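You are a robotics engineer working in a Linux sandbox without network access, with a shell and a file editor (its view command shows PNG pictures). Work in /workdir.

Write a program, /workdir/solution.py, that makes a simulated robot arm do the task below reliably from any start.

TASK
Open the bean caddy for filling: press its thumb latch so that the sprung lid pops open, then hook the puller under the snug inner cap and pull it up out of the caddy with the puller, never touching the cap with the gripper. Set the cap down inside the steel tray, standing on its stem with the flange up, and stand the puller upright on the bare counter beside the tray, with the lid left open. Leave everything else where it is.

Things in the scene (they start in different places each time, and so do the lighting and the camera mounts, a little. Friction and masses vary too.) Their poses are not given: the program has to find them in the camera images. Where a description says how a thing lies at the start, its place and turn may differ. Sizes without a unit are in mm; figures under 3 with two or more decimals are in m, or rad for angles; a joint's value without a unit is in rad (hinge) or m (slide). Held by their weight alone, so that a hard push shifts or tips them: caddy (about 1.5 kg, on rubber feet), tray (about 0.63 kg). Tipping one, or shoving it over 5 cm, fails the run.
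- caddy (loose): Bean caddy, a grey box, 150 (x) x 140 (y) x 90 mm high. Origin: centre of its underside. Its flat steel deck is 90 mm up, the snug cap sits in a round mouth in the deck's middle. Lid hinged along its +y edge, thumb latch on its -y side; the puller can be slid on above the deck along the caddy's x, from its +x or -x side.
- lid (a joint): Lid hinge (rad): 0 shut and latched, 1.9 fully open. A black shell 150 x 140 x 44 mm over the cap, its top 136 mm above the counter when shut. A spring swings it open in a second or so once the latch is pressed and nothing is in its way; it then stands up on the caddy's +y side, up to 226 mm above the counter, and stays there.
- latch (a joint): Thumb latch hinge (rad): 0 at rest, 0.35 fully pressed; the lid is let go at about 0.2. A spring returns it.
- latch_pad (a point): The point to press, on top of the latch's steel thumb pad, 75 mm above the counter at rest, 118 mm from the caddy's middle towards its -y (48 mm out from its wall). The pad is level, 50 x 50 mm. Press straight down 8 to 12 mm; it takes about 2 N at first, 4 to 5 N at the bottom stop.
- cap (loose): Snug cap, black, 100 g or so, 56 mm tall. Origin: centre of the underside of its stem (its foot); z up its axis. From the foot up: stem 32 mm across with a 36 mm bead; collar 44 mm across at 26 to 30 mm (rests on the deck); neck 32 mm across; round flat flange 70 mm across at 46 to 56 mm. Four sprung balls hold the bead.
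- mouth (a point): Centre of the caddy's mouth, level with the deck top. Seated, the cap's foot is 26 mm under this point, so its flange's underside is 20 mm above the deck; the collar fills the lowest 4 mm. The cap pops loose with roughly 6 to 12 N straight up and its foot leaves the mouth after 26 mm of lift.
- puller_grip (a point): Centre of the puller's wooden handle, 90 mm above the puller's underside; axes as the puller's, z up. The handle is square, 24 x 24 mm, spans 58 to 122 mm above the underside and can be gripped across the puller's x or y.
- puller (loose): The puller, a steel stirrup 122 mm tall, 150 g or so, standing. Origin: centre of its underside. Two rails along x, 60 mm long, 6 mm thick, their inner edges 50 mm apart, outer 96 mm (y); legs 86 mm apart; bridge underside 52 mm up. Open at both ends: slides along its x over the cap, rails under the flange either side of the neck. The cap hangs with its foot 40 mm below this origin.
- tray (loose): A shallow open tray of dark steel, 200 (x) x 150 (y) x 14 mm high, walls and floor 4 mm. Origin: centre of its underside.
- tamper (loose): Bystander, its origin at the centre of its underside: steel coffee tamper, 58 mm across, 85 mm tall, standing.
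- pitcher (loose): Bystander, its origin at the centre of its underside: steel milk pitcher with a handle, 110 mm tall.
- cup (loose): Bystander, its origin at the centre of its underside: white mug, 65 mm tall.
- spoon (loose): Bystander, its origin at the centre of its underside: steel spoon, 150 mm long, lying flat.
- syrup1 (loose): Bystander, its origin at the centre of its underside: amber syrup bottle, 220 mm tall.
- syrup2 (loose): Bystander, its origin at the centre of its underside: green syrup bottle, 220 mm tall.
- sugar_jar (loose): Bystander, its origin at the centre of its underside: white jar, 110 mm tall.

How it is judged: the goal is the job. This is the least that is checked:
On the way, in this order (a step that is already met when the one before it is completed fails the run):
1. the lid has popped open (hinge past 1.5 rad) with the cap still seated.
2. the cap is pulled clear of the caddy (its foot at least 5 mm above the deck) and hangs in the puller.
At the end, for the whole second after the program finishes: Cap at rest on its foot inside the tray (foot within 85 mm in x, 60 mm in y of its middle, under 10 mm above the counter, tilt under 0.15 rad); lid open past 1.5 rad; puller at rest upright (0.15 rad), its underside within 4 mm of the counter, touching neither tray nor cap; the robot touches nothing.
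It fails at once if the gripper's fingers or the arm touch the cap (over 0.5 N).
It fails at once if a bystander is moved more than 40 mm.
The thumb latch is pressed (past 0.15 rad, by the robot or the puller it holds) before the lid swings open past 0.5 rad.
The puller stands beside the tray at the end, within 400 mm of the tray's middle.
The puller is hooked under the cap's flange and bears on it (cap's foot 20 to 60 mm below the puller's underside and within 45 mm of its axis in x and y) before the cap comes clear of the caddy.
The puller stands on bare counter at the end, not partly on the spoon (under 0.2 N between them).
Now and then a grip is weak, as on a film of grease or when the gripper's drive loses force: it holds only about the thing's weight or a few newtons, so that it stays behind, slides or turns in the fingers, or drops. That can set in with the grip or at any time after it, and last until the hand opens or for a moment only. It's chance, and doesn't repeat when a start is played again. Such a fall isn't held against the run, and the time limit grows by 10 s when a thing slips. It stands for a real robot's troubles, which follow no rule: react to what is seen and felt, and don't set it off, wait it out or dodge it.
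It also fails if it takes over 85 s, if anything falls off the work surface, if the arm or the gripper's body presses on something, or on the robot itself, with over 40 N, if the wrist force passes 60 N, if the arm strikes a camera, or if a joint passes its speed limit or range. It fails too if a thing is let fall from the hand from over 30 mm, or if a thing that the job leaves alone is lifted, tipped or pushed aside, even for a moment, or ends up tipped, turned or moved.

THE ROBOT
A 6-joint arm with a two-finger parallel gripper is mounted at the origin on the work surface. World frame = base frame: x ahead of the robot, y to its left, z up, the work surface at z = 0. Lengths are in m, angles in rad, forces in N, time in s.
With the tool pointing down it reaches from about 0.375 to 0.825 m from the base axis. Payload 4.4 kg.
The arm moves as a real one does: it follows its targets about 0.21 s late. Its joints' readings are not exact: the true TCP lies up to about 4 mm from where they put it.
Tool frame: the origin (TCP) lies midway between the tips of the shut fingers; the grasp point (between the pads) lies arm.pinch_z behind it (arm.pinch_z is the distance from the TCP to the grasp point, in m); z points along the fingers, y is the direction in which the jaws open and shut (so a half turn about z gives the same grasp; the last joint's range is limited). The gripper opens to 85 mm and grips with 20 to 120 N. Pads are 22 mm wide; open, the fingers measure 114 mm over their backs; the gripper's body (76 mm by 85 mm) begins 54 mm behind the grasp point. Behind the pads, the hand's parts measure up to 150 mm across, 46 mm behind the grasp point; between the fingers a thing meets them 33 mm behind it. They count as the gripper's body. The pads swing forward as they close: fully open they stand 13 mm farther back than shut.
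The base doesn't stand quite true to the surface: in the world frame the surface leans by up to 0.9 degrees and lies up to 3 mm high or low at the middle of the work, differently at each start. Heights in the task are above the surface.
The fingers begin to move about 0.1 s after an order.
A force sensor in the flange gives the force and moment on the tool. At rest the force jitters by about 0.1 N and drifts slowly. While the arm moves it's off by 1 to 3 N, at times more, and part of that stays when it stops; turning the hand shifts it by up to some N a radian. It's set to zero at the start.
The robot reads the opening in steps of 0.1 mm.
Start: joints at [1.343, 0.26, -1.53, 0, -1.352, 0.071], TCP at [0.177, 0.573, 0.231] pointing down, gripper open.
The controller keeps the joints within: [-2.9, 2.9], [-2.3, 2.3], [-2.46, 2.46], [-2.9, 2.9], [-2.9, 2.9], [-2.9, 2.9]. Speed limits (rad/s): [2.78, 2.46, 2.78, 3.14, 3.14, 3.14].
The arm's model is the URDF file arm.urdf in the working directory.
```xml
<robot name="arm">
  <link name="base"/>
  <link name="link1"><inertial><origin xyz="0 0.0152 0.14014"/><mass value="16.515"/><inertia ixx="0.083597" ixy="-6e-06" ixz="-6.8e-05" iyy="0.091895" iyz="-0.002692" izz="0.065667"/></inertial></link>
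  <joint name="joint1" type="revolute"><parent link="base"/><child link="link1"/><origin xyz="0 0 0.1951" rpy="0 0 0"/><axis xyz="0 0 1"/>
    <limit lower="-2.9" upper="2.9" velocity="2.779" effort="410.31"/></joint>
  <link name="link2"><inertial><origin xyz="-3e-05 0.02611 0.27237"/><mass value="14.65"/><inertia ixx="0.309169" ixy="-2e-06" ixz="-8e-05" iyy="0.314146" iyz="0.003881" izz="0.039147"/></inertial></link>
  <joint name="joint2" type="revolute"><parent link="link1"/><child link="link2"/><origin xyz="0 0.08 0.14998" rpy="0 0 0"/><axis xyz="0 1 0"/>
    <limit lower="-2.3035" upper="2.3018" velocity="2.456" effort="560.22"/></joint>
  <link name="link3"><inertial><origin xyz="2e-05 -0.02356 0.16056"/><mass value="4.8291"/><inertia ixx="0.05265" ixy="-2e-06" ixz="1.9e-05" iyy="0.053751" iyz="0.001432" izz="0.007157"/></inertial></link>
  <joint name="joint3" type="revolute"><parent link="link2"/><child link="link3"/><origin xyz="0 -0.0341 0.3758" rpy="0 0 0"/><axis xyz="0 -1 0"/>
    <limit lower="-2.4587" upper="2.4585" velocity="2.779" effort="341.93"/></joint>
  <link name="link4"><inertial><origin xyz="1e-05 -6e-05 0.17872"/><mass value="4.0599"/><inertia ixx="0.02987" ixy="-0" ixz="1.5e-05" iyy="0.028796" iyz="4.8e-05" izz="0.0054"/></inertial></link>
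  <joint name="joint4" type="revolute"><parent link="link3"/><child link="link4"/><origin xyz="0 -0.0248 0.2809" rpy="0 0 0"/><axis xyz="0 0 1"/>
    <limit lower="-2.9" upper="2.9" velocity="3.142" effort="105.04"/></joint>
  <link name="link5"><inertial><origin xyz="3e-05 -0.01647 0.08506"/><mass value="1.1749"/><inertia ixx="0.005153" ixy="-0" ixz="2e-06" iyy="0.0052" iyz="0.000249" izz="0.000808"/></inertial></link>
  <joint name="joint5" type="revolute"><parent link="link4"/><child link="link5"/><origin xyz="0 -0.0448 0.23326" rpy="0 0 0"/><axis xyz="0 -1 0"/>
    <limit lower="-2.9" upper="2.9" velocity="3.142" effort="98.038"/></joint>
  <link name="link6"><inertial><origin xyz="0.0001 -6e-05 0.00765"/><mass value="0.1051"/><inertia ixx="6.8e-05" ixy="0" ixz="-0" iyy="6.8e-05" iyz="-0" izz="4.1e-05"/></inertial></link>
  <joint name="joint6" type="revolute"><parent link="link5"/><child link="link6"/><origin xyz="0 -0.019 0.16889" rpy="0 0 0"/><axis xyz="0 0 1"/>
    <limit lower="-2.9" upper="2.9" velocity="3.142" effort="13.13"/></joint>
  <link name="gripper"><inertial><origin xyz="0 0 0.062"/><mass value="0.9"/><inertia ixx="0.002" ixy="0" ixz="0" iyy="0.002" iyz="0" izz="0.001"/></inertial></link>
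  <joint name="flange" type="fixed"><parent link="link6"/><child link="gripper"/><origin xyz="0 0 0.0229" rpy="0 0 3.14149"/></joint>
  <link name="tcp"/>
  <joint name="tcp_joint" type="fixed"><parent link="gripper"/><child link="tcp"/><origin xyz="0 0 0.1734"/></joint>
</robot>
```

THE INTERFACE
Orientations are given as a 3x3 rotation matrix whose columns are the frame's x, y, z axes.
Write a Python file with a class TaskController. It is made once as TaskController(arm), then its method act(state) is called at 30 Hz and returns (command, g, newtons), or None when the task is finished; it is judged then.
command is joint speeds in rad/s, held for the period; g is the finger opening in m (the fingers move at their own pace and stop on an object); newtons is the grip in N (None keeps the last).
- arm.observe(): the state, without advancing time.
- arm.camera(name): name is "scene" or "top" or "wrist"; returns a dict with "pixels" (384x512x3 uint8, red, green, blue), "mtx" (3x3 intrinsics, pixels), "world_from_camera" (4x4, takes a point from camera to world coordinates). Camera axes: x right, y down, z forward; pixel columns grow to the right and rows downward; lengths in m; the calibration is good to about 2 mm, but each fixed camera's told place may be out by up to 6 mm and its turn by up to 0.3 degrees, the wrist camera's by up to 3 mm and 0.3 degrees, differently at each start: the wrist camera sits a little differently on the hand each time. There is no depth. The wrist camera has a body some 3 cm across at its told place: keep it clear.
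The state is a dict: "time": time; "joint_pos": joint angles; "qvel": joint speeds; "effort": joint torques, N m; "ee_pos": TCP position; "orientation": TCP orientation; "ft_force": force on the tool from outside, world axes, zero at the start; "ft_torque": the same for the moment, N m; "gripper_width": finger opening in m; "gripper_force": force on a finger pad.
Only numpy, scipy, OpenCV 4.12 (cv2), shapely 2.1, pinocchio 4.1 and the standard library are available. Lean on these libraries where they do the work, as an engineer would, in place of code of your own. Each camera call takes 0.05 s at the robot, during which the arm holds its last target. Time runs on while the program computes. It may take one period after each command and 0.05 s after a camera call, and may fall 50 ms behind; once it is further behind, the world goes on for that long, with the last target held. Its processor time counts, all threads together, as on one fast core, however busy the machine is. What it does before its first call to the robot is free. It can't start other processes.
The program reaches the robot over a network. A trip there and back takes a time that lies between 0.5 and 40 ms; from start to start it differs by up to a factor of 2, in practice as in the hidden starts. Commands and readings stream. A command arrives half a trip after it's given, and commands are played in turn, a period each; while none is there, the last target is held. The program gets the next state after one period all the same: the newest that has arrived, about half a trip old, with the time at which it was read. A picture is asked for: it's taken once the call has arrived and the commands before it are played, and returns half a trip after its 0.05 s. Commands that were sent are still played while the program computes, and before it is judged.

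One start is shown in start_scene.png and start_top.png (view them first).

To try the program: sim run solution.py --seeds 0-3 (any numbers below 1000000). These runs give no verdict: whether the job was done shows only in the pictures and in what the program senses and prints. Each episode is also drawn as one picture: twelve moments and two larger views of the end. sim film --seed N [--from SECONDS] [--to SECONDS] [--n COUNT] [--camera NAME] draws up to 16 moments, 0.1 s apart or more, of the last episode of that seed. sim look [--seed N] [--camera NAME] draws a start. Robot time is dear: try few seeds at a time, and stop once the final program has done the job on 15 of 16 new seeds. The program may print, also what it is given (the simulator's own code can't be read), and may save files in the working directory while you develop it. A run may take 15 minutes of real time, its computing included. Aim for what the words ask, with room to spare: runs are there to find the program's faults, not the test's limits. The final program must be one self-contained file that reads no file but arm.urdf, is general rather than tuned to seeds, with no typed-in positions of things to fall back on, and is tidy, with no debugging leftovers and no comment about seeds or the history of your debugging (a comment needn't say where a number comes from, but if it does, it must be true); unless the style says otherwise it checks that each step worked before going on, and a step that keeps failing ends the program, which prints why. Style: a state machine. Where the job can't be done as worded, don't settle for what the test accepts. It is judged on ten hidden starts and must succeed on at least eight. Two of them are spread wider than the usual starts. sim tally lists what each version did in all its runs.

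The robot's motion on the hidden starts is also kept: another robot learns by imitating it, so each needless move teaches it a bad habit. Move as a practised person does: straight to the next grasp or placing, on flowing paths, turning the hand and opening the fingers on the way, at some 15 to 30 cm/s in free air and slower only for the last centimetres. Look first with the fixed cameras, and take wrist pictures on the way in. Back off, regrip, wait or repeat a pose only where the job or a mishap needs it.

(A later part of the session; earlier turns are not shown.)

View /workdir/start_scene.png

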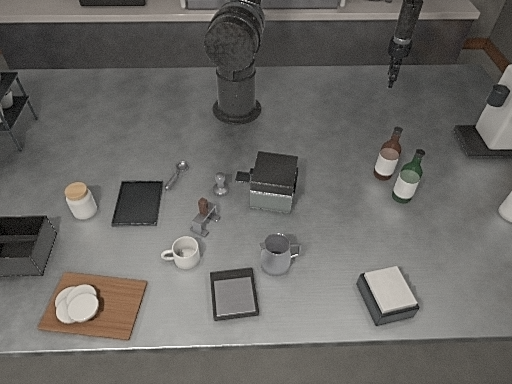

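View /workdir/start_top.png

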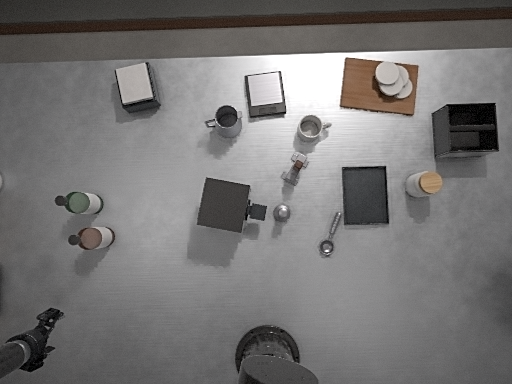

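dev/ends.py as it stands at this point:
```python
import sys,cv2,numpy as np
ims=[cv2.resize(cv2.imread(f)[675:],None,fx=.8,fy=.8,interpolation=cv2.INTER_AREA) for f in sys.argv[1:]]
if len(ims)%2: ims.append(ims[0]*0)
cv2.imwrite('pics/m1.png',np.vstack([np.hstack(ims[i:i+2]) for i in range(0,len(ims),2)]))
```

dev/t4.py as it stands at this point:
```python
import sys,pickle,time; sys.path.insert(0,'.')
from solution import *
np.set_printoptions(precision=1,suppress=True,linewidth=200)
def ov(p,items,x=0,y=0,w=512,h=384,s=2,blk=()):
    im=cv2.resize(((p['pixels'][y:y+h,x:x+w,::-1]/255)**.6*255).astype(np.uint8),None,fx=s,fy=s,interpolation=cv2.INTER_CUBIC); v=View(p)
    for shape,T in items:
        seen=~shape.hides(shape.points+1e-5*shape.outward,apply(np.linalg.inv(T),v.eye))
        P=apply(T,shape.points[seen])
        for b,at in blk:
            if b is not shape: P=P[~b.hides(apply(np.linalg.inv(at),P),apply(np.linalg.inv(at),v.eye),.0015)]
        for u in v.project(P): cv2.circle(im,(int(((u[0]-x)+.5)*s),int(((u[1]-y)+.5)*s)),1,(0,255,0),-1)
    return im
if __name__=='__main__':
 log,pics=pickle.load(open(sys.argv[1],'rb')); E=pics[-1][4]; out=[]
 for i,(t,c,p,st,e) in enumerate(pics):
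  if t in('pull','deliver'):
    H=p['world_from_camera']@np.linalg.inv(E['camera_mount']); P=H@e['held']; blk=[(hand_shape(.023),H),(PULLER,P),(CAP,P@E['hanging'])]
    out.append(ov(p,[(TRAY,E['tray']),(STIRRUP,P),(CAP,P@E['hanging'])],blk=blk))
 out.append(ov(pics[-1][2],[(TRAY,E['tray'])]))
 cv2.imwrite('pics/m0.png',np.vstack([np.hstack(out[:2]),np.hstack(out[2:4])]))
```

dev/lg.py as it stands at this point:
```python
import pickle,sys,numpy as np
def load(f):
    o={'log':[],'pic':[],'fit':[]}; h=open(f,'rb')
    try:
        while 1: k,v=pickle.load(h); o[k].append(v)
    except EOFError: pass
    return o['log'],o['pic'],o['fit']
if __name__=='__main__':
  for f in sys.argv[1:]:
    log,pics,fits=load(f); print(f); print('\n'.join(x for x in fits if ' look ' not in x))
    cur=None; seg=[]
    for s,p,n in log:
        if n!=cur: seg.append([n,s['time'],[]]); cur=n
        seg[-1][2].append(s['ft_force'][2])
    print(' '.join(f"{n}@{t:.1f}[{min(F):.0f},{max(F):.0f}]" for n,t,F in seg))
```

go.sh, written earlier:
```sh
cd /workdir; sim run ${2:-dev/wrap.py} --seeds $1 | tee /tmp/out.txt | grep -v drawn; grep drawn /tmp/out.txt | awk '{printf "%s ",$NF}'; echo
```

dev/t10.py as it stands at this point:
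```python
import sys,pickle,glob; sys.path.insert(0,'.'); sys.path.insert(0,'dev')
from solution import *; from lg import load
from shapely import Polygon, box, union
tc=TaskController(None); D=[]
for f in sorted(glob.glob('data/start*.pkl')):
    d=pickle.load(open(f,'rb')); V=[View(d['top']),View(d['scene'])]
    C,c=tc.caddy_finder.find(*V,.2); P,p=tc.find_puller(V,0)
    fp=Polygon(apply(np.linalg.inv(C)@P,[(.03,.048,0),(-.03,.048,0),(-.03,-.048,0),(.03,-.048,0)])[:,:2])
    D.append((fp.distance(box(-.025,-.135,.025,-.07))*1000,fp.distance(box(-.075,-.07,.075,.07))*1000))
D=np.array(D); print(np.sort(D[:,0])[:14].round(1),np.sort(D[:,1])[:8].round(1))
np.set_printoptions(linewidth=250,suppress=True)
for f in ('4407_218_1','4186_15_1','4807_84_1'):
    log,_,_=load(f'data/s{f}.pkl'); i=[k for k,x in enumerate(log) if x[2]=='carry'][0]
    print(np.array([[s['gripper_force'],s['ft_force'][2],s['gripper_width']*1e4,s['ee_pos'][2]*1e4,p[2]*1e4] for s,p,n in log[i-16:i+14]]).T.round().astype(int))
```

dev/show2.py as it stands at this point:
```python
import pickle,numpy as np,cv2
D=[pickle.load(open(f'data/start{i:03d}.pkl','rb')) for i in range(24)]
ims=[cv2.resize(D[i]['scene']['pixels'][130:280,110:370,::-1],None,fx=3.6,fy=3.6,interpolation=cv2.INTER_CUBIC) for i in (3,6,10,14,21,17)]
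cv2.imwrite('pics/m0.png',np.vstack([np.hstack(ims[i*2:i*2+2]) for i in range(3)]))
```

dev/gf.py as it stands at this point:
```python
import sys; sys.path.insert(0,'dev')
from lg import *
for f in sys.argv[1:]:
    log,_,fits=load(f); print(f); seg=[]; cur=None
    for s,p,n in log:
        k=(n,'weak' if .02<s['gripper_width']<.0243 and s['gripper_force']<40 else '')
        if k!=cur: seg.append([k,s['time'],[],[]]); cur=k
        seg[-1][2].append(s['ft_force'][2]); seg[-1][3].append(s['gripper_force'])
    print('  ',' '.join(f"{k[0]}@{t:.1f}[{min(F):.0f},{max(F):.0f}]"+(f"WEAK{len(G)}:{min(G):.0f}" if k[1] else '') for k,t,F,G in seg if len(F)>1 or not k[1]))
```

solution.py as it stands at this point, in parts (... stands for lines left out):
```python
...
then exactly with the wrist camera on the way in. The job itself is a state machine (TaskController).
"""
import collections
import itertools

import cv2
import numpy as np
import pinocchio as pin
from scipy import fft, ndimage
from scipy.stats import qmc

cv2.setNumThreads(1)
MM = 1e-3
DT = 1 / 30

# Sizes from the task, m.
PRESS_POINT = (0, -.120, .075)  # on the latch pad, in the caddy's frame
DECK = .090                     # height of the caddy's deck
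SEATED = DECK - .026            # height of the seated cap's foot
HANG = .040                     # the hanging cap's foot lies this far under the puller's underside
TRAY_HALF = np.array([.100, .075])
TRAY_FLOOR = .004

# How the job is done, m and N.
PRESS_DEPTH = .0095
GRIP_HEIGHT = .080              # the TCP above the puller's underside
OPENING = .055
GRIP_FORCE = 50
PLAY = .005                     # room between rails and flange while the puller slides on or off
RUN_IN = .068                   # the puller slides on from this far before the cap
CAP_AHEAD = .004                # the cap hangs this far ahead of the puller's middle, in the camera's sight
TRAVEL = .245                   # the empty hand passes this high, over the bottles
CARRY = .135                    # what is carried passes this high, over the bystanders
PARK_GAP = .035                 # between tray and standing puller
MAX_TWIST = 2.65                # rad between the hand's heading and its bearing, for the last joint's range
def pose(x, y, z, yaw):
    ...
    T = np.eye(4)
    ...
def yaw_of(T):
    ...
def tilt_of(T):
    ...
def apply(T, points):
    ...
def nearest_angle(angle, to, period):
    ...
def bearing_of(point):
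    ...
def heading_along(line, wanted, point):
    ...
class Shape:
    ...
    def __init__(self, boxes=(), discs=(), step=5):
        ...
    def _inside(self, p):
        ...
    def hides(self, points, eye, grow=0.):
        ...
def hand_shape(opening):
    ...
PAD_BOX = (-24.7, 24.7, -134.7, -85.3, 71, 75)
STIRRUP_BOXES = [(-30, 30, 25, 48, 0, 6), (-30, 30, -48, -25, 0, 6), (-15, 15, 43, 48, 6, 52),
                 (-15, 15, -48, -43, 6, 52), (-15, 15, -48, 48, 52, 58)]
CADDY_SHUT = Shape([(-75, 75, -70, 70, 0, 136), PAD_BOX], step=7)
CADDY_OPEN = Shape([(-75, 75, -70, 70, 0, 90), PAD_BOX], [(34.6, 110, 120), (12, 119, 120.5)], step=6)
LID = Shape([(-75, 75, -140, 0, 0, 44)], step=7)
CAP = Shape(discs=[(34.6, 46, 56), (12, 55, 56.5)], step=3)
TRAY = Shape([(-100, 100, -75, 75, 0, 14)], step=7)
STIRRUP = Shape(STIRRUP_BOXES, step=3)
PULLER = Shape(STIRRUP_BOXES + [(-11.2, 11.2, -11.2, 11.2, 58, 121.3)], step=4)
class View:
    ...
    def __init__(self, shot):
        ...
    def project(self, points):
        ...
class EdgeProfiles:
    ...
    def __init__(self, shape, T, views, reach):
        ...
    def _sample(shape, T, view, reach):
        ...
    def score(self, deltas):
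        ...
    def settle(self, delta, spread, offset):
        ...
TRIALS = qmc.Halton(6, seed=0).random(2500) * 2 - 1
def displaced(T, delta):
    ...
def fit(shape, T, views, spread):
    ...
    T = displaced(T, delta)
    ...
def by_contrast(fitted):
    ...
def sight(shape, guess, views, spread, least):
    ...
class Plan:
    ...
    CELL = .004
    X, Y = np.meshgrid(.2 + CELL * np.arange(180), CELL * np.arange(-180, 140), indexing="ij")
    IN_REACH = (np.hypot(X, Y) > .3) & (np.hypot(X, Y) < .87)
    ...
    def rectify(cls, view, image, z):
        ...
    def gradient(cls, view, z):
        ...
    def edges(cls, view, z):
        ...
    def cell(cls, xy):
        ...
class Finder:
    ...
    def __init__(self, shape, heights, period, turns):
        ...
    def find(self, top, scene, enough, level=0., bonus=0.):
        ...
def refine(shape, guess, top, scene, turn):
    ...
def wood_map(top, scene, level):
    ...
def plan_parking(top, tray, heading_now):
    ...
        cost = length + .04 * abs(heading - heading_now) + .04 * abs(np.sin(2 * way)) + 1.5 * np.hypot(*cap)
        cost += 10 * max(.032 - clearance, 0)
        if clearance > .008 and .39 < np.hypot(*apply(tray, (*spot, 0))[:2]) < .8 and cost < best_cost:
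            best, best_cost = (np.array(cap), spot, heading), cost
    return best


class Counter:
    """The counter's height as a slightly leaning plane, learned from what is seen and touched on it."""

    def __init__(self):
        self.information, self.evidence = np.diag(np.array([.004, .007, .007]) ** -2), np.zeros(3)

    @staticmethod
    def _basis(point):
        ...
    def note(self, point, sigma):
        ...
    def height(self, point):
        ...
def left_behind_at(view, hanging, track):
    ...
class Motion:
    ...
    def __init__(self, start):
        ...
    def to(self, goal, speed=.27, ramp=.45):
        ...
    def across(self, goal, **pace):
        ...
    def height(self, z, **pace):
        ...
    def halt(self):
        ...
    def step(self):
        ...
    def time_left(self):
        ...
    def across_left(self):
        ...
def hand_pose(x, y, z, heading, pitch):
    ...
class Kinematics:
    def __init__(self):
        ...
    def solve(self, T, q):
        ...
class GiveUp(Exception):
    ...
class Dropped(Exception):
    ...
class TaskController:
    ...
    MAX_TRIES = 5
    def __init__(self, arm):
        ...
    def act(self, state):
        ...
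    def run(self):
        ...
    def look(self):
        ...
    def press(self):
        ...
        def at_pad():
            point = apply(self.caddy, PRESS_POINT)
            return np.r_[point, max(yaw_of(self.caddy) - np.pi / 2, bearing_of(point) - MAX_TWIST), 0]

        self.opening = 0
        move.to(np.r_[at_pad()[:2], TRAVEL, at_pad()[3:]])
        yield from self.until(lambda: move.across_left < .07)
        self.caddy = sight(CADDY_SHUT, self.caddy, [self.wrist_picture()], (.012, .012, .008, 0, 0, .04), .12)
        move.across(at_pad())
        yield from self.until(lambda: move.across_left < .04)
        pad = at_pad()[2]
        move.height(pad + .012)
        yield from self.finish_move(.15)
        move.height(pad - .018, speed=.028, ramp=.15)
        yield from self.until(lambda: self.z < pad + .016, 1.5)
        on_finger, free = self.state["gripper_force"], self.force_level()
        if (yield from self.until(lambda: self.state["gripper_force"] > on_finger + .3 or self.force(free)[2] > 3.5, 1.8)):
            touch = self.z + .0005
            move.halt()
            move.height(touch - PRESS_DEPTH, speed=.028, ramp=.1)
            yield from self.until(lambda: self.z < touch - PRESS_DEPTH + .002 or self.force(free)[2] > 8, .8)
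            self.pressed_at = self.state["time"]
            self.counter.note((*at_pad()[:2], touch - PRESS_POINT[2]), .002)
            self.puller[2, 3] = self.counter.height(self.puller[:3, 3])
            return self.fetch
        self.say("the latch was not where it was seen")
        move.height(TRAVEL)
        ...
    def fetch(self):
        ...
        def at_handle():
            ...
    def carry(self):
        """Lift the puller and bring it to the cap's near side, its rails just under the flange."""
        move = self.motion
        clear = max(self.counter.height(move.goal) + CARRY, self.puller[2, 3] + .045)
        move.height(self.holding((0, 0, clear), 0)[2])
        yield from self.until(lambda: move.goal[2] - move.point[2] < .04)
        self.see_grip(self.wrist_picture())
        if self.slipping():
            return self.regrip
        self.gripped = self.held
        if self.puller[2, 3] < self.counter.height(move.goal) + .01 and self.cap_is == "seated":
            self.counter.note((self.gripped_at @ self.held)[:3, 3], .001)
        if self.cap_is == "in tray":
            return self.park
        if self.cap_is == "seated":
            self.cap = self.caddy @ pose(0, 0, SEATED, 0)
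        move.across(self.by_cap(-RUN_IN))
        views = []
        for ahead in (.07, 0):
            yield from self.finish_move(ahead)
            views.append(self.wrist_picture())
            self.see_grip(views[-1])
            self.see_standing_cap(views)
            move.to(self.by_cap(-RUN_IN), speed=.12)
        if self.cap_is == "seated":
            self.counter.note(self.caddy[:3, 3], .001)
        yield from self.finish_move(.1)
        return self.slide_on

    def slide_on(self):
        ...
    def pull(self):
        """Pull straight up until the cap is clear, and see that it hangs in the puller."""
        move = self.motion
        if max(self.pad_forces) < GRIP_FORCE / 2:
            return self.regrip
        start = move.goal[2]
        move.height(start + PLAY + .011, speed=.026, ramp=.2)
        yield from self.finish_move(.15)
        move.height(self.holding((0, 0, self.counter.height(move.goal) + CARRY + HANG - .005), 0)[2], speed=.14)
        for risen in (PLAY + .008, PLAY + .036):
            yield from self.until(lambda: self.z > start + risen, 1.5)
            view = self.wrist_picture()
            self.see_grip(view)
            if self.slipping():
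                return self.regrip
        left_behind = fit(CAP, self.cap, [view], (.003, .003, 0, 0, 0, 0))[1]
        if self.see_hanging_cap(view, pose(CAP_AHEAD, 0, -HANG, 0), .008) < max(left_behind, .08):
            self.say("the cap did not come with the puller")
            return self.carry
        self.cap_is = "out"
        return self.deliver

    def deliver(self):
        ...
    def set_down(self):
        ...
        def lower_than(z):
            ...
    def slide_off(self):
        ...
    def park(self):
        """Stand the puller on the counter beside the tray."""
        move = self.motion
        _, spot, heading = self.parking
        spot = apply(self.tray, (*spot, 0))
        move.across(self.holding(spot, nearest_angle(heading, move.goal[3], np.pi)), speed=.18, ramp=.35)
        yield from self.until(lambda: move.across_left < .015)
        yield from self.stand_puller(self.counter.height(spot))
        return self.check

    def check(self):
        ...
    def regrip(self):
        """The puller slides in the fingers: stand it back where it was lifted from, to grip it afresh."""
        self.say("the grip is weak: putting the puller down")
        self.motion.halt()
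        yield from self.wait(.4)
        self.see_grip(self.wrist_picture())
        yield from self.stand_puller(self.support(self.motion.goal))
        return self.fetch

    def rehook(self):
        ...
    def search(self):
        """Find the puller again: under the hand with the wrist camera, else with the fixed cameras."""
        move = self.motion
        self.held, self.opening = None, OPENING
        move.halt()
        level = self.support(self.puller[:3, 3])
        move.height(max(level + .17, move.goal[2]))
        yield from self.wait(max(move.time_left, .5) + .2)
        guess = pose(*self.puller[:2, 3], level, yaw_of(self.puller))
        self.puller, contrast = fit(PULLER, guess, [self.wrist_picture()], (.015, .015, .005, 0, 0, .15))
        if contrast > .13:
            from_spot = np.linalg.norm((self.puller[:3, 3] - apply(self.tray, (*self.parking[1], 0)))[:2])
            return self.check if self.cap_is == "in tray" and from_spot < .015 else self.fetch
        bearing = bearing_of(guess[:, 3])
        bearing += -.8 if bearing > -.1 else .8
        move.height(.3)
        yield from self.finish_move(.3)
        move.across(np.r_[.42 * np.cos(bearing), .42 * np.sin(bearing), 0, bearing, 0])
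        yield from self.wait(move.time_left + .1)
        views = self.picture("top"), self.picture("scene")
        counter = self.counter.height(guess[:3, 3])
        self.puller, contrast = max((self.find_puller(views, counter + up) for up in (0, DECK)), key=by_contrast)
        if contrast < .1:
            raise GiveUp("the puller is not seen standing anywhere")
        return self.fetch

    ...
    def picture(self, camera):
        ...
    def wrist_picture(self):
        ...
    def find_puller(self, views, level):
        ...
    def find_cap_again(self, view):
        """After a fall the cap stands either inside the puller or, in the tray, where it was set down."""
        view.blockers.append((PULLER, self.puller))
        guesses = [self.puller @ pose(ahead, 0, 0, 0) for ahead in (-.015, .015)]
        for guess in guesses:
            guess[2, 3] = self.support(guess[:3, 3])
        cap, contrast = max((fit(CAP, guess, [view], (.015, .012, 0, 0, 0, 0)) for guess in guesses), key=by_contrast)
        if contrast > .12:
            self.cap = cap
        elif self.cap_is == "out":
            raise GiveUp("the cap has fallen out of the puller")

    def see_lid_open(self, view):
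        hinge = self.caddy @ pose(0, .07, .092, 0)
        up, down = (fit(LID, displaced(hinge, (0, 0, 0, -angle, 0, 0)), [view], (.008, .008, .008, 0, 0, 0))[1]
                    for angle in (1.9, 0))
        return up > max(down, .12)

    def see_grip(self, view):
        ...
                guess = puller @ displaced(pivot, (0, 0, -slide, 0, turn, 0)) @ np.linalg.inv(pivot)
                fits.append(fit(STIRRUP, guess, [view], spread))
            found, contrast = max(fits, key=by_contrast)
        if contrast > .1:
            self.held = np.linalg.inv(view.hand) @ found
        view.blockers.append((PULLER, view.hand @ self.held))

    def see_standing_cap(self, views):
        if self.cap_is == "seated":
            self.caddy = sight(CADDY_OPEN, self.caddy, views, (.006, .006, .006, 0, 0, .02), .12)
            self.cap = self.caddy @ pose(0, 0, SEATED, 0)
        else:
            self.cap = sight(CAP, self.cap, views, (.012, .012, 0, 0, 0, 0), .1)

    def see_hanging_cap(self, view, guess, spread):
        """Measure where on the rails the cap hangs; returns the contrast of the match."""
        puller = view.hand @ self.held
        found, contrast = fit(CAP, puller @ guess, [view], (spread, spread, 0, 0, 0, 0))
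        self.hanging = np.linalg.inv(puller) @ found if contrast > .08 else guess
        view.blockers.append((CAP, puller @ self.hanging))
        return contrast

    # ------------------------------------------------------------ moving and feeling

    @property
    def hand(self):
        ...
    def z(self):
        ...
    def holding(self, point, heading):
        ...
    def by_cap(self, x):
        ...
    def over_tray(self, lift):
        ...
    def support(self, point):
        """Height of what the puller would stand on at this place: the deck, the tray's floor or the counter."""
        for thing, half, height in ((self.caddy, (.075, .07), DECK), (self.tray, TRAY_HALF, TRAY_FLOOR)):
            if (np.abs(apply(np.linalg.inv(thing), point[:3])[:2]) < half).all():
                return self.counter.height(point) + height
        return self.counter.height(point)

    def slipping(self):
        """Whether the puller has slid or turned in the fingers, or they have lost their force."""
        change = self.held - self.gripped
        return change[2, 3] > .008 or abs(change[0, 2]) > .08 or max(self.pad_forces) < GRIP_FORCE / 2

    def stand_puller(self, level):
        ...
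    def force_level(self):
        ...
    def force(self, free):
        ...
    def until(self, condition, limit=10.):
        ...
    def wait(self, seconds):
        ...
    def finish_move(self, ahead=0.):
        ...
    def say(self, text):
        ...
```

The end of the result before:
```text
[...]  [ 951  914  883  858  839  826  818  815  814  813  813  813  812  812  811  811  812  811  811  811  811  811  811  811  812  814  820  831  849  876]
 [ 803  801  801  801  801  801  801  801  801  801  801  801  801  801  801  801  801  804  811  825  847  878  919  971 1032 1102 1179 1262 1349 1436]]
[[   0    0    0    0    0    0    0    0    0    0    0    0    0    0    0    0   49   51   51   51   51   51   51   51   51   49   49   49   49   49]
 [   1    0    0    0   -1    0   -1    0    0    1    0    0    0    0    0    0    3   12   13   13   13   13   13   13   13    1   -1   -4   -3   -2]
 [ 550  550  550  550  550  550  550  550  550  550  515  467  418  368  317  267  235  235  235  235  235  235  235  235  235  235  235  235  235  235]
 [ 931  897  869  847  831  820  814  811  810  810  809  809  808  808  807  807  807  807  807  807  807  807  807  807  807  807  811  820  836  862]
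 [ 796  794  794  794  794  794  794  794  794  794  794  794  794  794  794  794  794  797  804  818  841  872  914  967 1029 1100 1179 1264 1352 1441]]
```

```bash
cd /workdir; python3 - <<'E'
s=open('solution.py').read()
def R(a,b):
    global s
    assert s.count(a)==1,(s.count(a),a); s=s.replace(a,b)
def B(a,b,new):
    global s
    i=s.index(a); j=s.index(b,i); s=s[:i]+new+s[j:]
R("import pinocchio as pin\n","import pinocchio as pin\nimport shapely\n")
R("GRIP_FORCE = 50","GRIP_FORCE = 40")
R("max(self.pad_forces) < GRIP_FORCE / 2:\n            return self.regrip","self.weak_grip():\n            return self.regrip")
R('''    def slipping(self):''','''    def weak_grip(self):
        return max(self.pad_forces) < .7 * GRIP_FORCE

    def slipping(self):''')
R("or max(self.pad_forces) < GRIP_FORCE / 2","or self.weak_grip()")
R('''class Counter:''','''def way_from_under_pad(caddy, puller):
    """The shortest level shift (world x, y) after which the puller can be lifted past the latch pad."""
    pad, body = shapely.box(-.025, -.135, .025, -.07), shapely.box(-.075, -.07, .075, .07)
    outline = apply(np.linalg.inv(caddy) @ puller, [(.03, .048, 0), (-.03, .048, 0), (-.03, -.048, 0), (.03, -.048, 0)])
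    if outline[0, 2] < DECK / 2:
        for length, way in itertools.product(np.arange(0, .08, .002), np.radians(np.arange(0, 360, 15))):
            shift = length * np.array([np.cos(way), np.sin(way)])
            moved = shapely.Polygon(outline[:, :2] + shift)
            if moved.distance(pad) > .008 and moved.distance(body) > .004:
                return caddy[:2, :2] @ shift
    return np.zeros(2)


class Counter:''')
R('''        clear = max(self.counter.height(move.goal) + CARRY, self.puller[2, 3] + .045)
''','''        shift = way_from_under_pad(self.caddy, self.hand @ self.held)
        if shift.any():
            move.to(move.goal + (*shift, .006, 0, 0), speed=.06)
            yield from self.finish_move(.15)
        clear = max(self.counter.height(move.goal) + CARRY, self.puller[2, 3] + .045)
''')
R('''            self.see_standing_cap(views)
            move.to(self.by_cap(-RUN_IN), speed=.12)
''','''            if self.see_standing_cap(views):
                move.to(self.by_cap(-RUN_IN), speed=.12)
            elif len(views) > 1:
                raise GiveUp("the cap is not where it should be")
''')
B("    def see_standing_cap(","    def see_hanging_cap(",'''    def see_standing_cap(self, views):
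        """Measure where the cap stands, by the whole caddy while it is seated; returns whether it was seen."""
        if self.cap_is != "seated":
            found, contrast = fit(CAP, self.cap, views, (.012, .012, 0, 0, 0, 0))
            self.cap = found if contrast > .1 else self.cap
            return contrast > .1
        for spread in (.006, .006, .006, 0, 0, .02), (.02, .02, .005, 0, 0, .1):
            found, contrast = fit(CADDY_OPEN, self.caddy, views, spread)
            if contrast > .11:
                self.caddy, self.cap = found, found @ pose(0, 0, SEATED, 0)
                return True
        return False

''')
R('''        move.across(self.holding(spot, nearest_angle(heading, move.goal[3], np.pi)), speed=.18, ramp=.35)
        yield from self.until(lambda: move.across_left < .015)
''','''        move.across(self.holding(spot, heading_along(heading, move.goal[3], spot)), speed=.18, ramp=.35)
        yield from self.until(lambda: move.across_left < .015)
        self.see_grip(self.wrist_picture())
''')
B('''        """After a fall the cap stands''',"    def see_lid_open(",'''        """After a fall the cap is looked for inside the puller. If it was hanging and is not made out there,
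        it is taken to be in the middle: the next pull shows whether it is."""
        view.blockers.append((PULLER, self.puller))
        middle = self.puller.copy()
        middle[2, 3] = self.support(middle[:3, 3])
        cap, contrast = max((fit(CAP, middle @ pose(ahead, 0, 0, 0), [view], (.015, .012, 0, 0, 0, 0))
                             for ahead in (-.015, .015)), key=by_contrast)
        if contrast > .12:
            self.cap = cap
        elif self.cap_is == "out":
            self.cap = middle

''')
R('''            self.say("the cap did not come with the puller")
            return self.carry''','''            self.say("the cap did not come with the puller")
            return self.carry''')
R("self.see_hanging_cap(view, pose(CAP_AHEAD, 0, -HANG, 0), .008)","self.see_hanging_cap(view, pose(CAP_AHEAD, 0, -HANG, 0), .012)")
B("        self.puller, contrast = max((self.find_puller(views, counter","        return self.fetch\n\n    # ---",'''        for found, contrast in (self.find_puller(views, counter + up) for up in (0, DECK)):
            if contrast > .1 and abs(found[2, 3] - self.support(found[:3, 3])) < .02:
                self.puller = found
                return self.fetch
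        raise GiveUp("the puller is not seen standing anywhere")
@@''')
R("@@        return self.fetch\n","")
R('''        if self.cap_is == "seated":
            self.cap = self.caddy @ pose(0, 0, SEATED, 0)
        move.across''','''        if self.cap_is == "seated":
            self.cap = self.caddy @ pose(0, 0, SEATED, 0)
        move.across''')
open('solution.py','w').write(s)
E
cat > dev/t10.py <<'E'
import sys,pickle,glob,os; sys.path.insert(0,'.'); sys.path.insert(0,'dev')
from solution import *
tc=TaskController(None); ims=[]
F=sorted(glob.glob('data/start*.pkl'),key=os.path.getmtime)
for i,f in enumerate(F):
    d=pickle.load(open(f,'rb')); V=[View(d['top']),View(d['scene'])]
    C,c=tc.caddy_finder.find(*V,.2); P,p=tc.find_puller(V,0); w=way_from_under_pad(C,P)
    if w.any():
        print('about seed',i if i<24 else i+76,f,(w*1000).round(),apply(np.linalg.inv(C),P[:3,3]).round(3))
        col=[]
        for n,v in zip(('top','scene'),V):
            u=v.project(P[:3,3]+(0,0,.05)).astype(int); col.append(cv2.resize(d[n]['pixels'][u[1]-45:u[1]+45,u[0]-45:u[0]+45,::-1],None,fx=4.5,fy=4.5,interpolation=2))
        ims.append(np.vstack(col))
cv2.imwrite('pics/m0.png',np.hstack(ims))
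E
OMP_NUM_THREADS=1 python3 dev/t10.py
```

View /workdir/pics/m0.png

```text
about seed 10 data/start010.pkl [  1. -12.] [-0.002 -0.18   0.   ]
about seed 16 data/start016.pkl [-11.  -9.] [-0.047 -0.173  0.   ]
about seed 119 data/start_46384_249.pkl [-1. -2.] [-0.013 -0.194  0.   ]
about seed 126 data/start_44829_3321.pkl [ -2. -10.] [-0.018 -0.189  0.   ]
```

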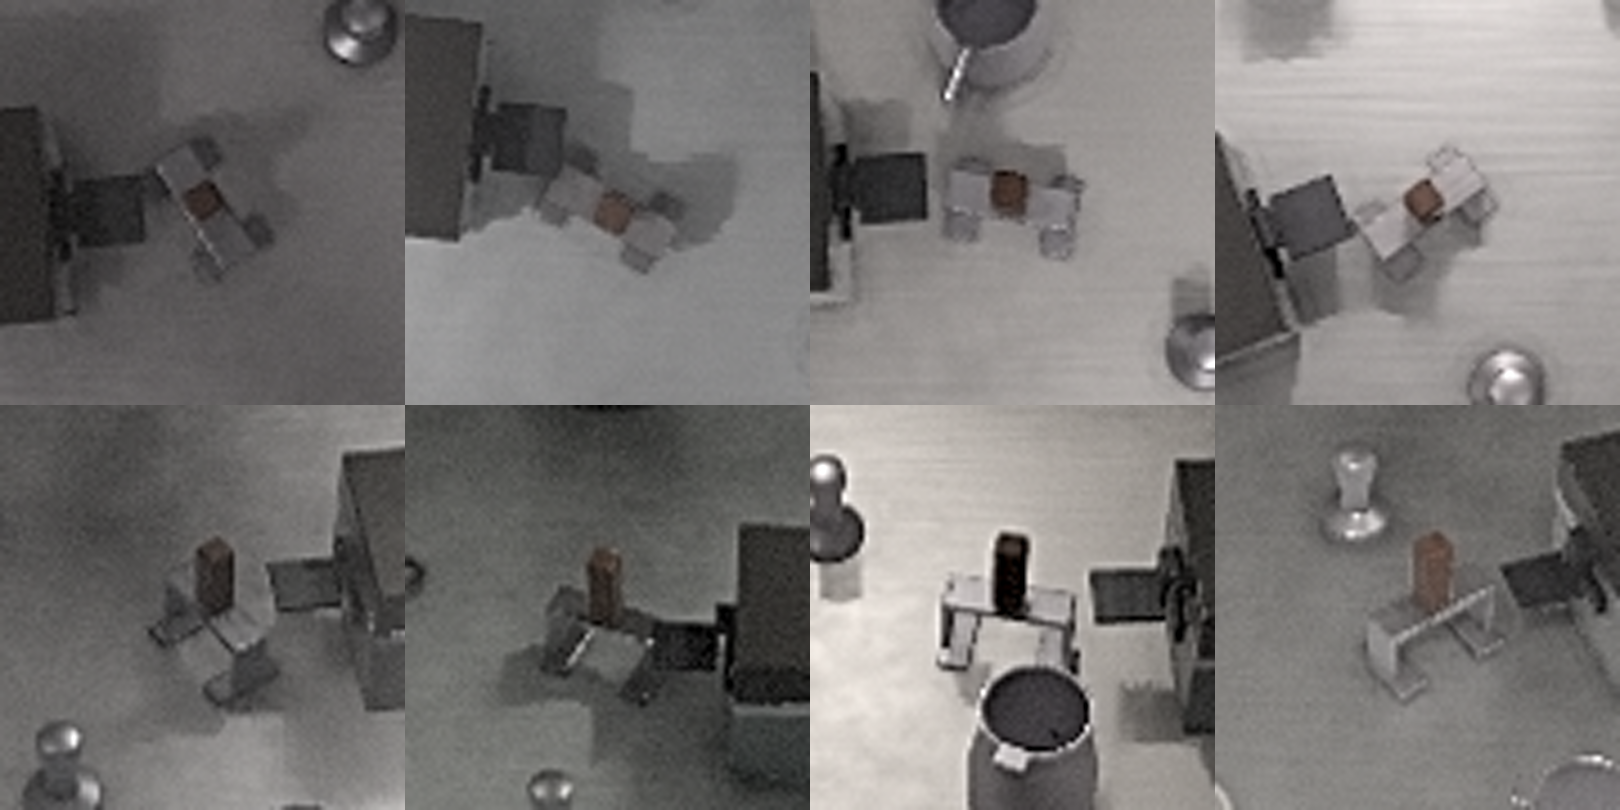

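```bash
cd /workdir; sed -i 's/moved.distance(pad) > .008/moved.distance(pad) > .01/' solution.py; sed -i "s/s\['gripper_force'\]<40/s['gripper_force']<30/" dev/gf.py; bash dev/go.sh 10,17,126 ; python3 dev/gf.py $(grep -o 'data/s.*pkl' /tmp/out.txt); cp /tmp/out.txt /tmp/o1.txt; bash dev/go.sh 5,7,9 dev/drop.py; python3 dev/gf.py $(grep -o 'data/s.*pkl' /tmp/out.txt); python3 dev/ends.py $(grep -ho '/workdir/pics.*png' /tmp/o1.txt /tmp/out.txt)
```

View /workdir/pics/m1.png

```text
seed 10: ran (23.35 s, 0.13 s of it while the program computed)
  peaks (forces smoothed over 0.04 s; joint_speed as a share of its limit): {'wrist_N': 26.08, 'joint_speed': 0.36}
  printed:
    log data/s4799_90_1.pkl
    rise 0.0 at 0.3 floor 0.1; rise 0.0 at -3.3 floor -3.5; rise 10.0 at -6.9 floor 2.9;  21.9 s  finished
seed 17: ran (23.4 s, 0.15 s of it while the program computed)
  peaks (forces smoothed over 0.04 s; joint_speed as a share of its limit): {'wrist_N': 18.13, 'joint_speed': 0.51}
  printed:
    log data/s4643_230_1.pkl
    rise 0.0 at -0.2 floor -0.4; rise 3.6 at -3.7 floor -0.4;  21.9 s  finished
seed 126: ran (23.93 s, 0.14 s of it while the program computed)
  peaks (forces smoothed over 0.04 s; joint_speed as a share of its limit): {'wrist_N': 26.79, 'joint_speed': 0.51}
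  printed:
    log data/s4482_332_0.pkl
    rise 2.9 at -0.2 floor 2.7;  22.5 s  finished
3 run
/workdir/pics/film_114_10.png /workdir/pics/film_114_17.png /workdir/pics/film_114_126.png 
data/s4799_90_1.pkl
   press@0.0[-2,1] press@0.9[-2,5] fetch@4.4[-1,6] fetch@5.1[-2,2] carry@7.0[-4,26] slide_on@10.4[-3,-1] pull@11.4[-15,-1] deliver@12.8[-5,-1] set_down@16.3[-3,-1] slide_off@17.5[-4,-1] park@18.9[-3,0] check@21.0[-3,1] @21.9[1,1]
data/s4643_230_1.pkl
   press@0.0[-1,0] press@0.9[-1,5] fetch@4.7[-1,9] fetch@5.5[-1,2] carry@7.8[-4,20] slide_on@11.1[-2,-0] pull@12.1[-16,-1] deliver@13.4[-4,-1] set_down@16.6[-3,-2] slide_off@17.6[-2,-0] park@18.9[-3,1] check@21.0[-2,1] @21.9[1,1]
data/s4482_332_0.pkl
   press@0.0[-0,2] press@0.9[-3,5] fetch@4.5[-1,6] fetch@5.2[-2,2] carry@8.1[-5,28] slide_on@11.4[-2,-0] pull@12.4[-15,-1] deliver@13.8[-5,-1] set_down@17.4[-4,-1] slide_off@18.1[-2,-1] park@19.5[-3,0] check@21.6[-1,1] @22.5[1,1]
seed 5: ran (38.74 s, 0.28 s of it while the program computed)
  peaks (forces smoothed over 0.04 s; joint_speed as a share of its limit): {'wrist_N': 26.01, 'joint_speed': 0.49}
  printed:
    log data/s4407_218_2.pkl
    plan ['deliver', 2.6, 0.4, 0.0245]
     17.4 s  the puller has slipped out of the fingers
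    rise -0.0 at -1.3 floor -1.4; rise -0.0 at -4.9 floor -5.2; rise 5.1 at -8.6 floor -4.0;  32.6 s  the cap is still hanging
    rise 4.2 at -0.0 floor 4.1;  37.3 s  finished
seed 7: ran (23.95 s, 0.2 s of it while the program computed)
  peaks (forces smoothed over 0.04 s; joint_speed as a share of its limit): {'wrist_N': 27.55, 'joint_speed': 0.47}
  printed:
    log data/s4186_15_2.pkl
    plan ['slide_off', 0.2, 0.4, 0.0245]
    rise 0.0 at -1.3 floor -1.2; rise 0.0 at -4.8 floor -4.9; rise 2.5 at -8.6 floor -6.3; rise 5.2 at -10.8 floor -5.8;  22.5 s  finished
seed 9: ran (33.01 s, 0.22 s of it while the program computed)
  peaks (forces smoothed over 0.04 s; joint_speed as a share of its limit): {'wrist_N': 22.71, 'joint_speed': 0.61}
  printed:
    log data/s4533_318_2.pkl
    plan ['carry', 1.2, 0.09, 0.0245]
      9.1 s  the puller has slipped out of the fingers
    rise -0.0 at -0.0 floor 0.2; rise 5.3 at -3.4 floor 1.9;  31.6 s  finished
3 run
/workdir/pics/film_117_5.png /workdir/pics/film_117_7.png /workdir/pics/film_117_9.png 
data/s4407_218_2.pkl
   press@0.0[-1,0] press@0.8[-2,5] fetch@5.2[-2,5] fetch@6.0[-2,2] carry@9.0[-4,26] slide_on@11.7[-2,-0] pull@12.8[-16,-1] deliver@14.2[-5,3] deliver@17.3[2,2] search@17.4[-1,2] search@17.7[-3,2] fetch@21.2[-2,2] rehook@25.8[-3,16] slide_on@27.4[-3,-2] pull@27.9[-4,-2] deliver@29.2[-4,-1] set_down@30.7[-3,-1] slide_off@32.0[-3,23] set_down@33.3[-1,-1] slide_off@33.5[-2,-0] park@34.8[-3,9] check@36.4[-2,2] @37.3[2,2]
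data/s4186_15_2.pkl
   press@0.0[-2,0] press@0.9[-2,6] fetch@4.9[-2,6] fetch@5.7[-2,2] carry@8.0[-4,28] slide_on@10.8[-3,-1] pull@11.9[-14,-1] deliver@13.2[-5,0] set_down@16.9[-3,-1] slide_off@18.3[-3,21] park@19.7[-2,0] check@21.8[-1,1] @22.5[0,0]
data/s4533_318_2.pkl
   press@0.0[-0,1] press@0.9[-2,4] fetch@4.6[-2,5] fetch@5.3[-2,1] carry@7.6[-4,21] carry@9.1[-1,-1] search@9.1[-2,1] search@9.4[-3,2] fetch@12.6[-2,2] carry@16.9[-3,22] slide_on@20.8[-2,-0] pull@21.9[-14,-1] deliver@23.2[-4,1] set_down@26.5[-3,-1] slide_off@27.4[-3,-1] park@28.7[-3,0] check@30.6[-1,1] @31.6[0,0]
```

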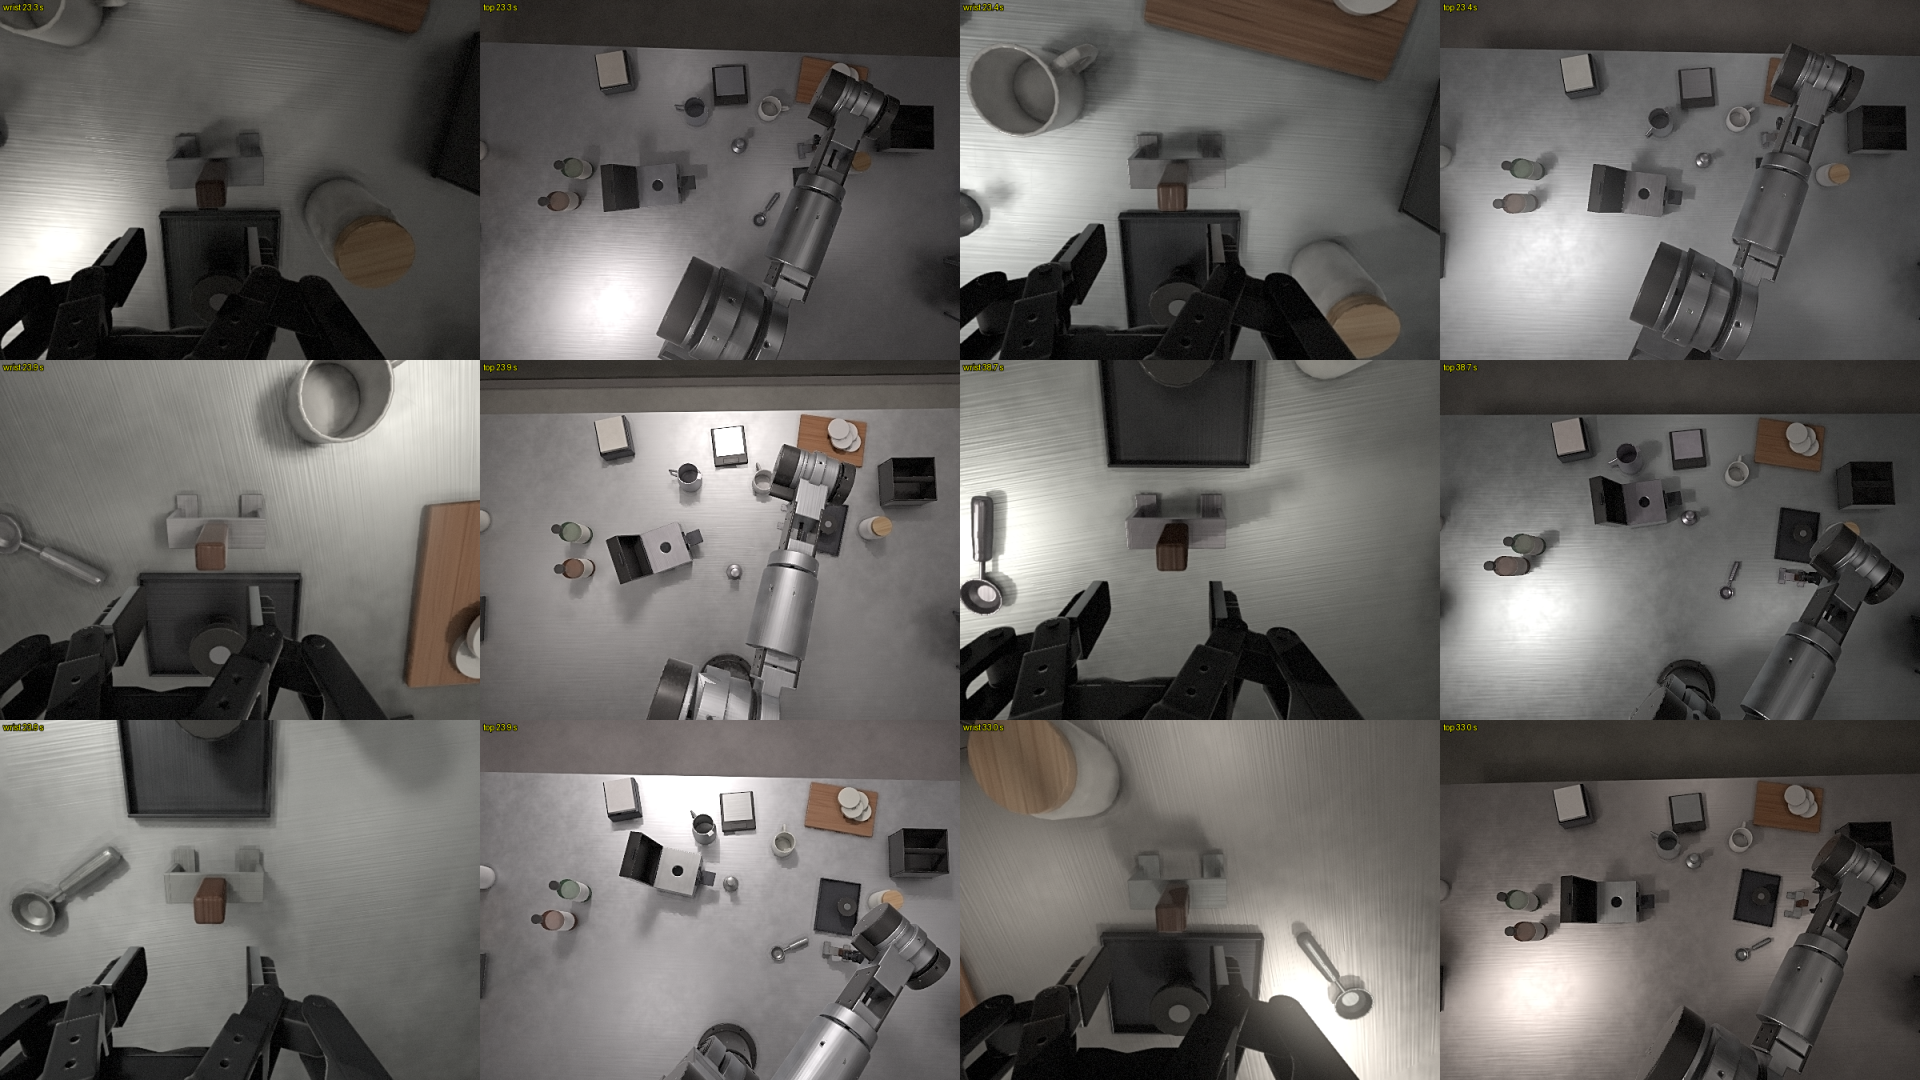

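```bash
cd /workdir; cat > dev/t11.py <<'E'
import sys,glob; sys.path.insert(0,'dev')
from t4 import *; from lg import load
rows=[]
for f in ('4799_90_1','4407_218_2','4533_318_2','4186_15_2'):
    log,pics,fits=load(f'data/s{f}.pkl'); P=[p for p in pics if p[0]=='set_down'][:4]; e=P[1][4]; row=[]
    print(f,[x for x in fits if 'set_down CAP' in x or 'slide_off CAP' in x])
    for t,c,p,st,_ in P:
        H=p['world_from_camera']@np.linalg.inv(e['camera_mount']); Pu=H@e['held']
        row.append(ov(p,[(CAP,Pu@e['hanging'])],160,140,125,85,4,[(PULLER,Pu)]))
    rows.append(np.hstack(row+[row[0]*0]*(4-len(row))))
cv2.imwrite('pics/m0.png',np.vstack(rows))
E
python3 dev/t11.py
```

View /workdir/pics/m0.png

```text
4799_90_1 ['16.5 set_down CAP c=0.21 d=[-0.3  0.2  0. ] z=12.6', '18.2 slide_off CAP c=0.01 d=[-0.8  1.3  0. ] z=-1.9', '18.2 slide_off CAP c=0.13 d=[ 1.2 -1.   0. ] z=3.2']
4407_218_2 ['30.8 set_down CAP c=0.18 d=[-0.2  0.1  0. ] z=8.6', '32.6 slide_off CAP c=0.15 d=[-0.  -0.6 -0. ] z=-19.9', '32.6 slide_off CAP c=0.14 d=[-4.3  0.7  0. ] z=-8.7', '33.3 set_down CAP c=0.16 d=[-0.1 -2.7  0. ] z=-11.6', '34.1 slide_off CAP c=0.07 d=[2.3 1.2 0. ] z=-16.5', '34.1 slide_off CAP c=0.19 d=[-0.1  0.2  0. ] z=-11.6']
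4533_318_2 ['26.6 set_down CAP c=0.19 d=[ 0.  -0.1  0. ] z=14.5', '28.0 slide_off CAP c=0.01 d=[-0.  -0.9  0. ] z=-3.4', '28.0 slide_off CAP c=0.14 d=[ 0.4 -0.2  0. ] z=4.2']
4186_15_2 ['17.0 set_down CAP c=0.27 d=[-0.4  0.   0. ] z=16.6', '18.9 slide_off CAP c=0.07 d=[-2.2  1.   0. ] z=-38.1', '18.9 slide_off CAP c=0.25 d=[ 0.1 -1.1  0. ] z=-2.5']
```

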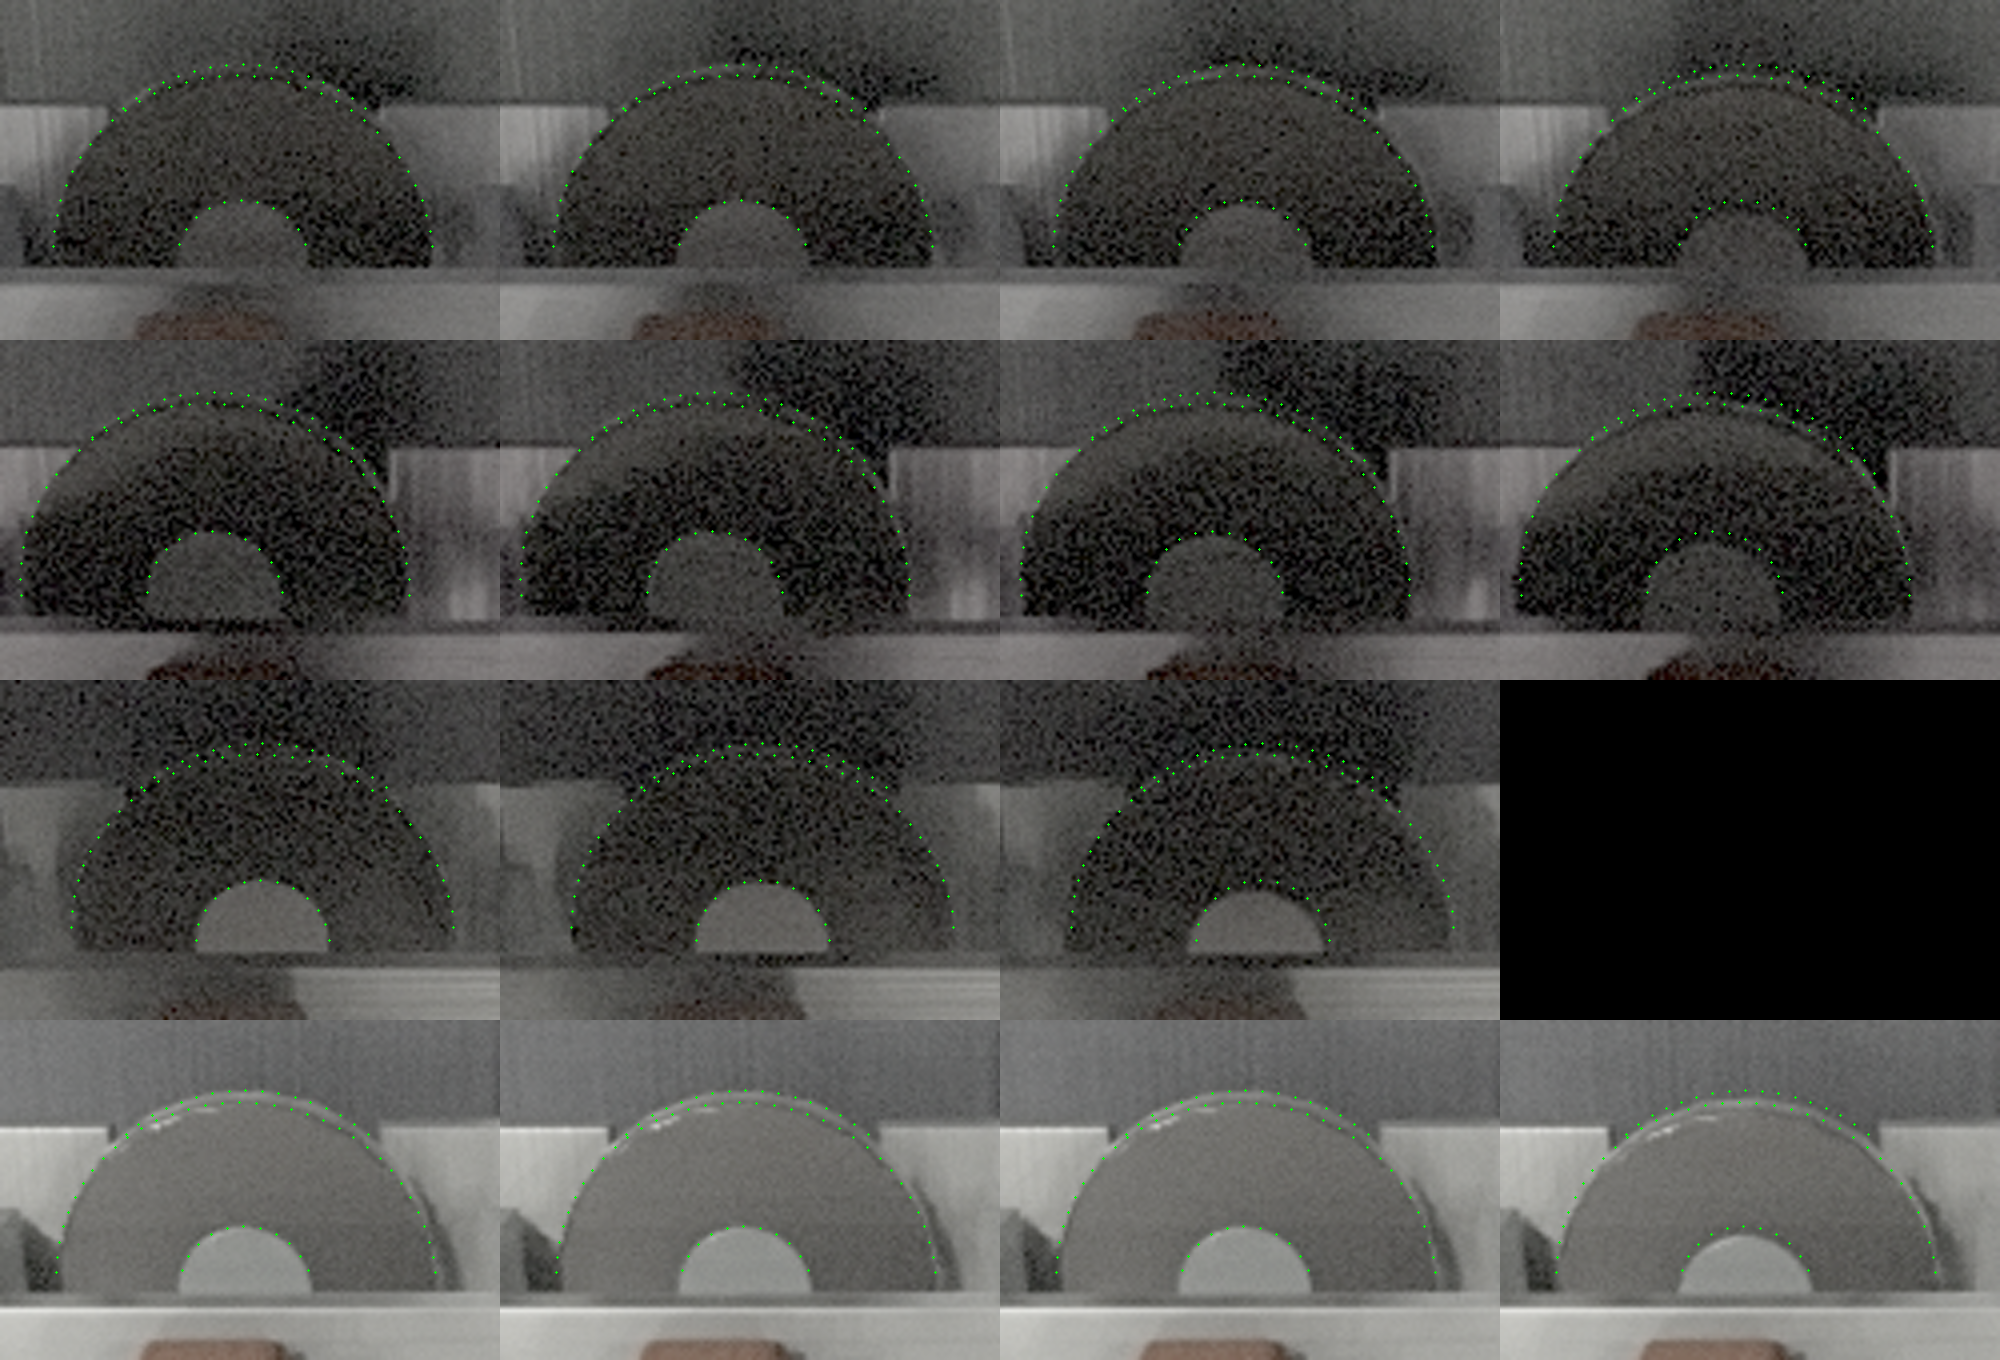

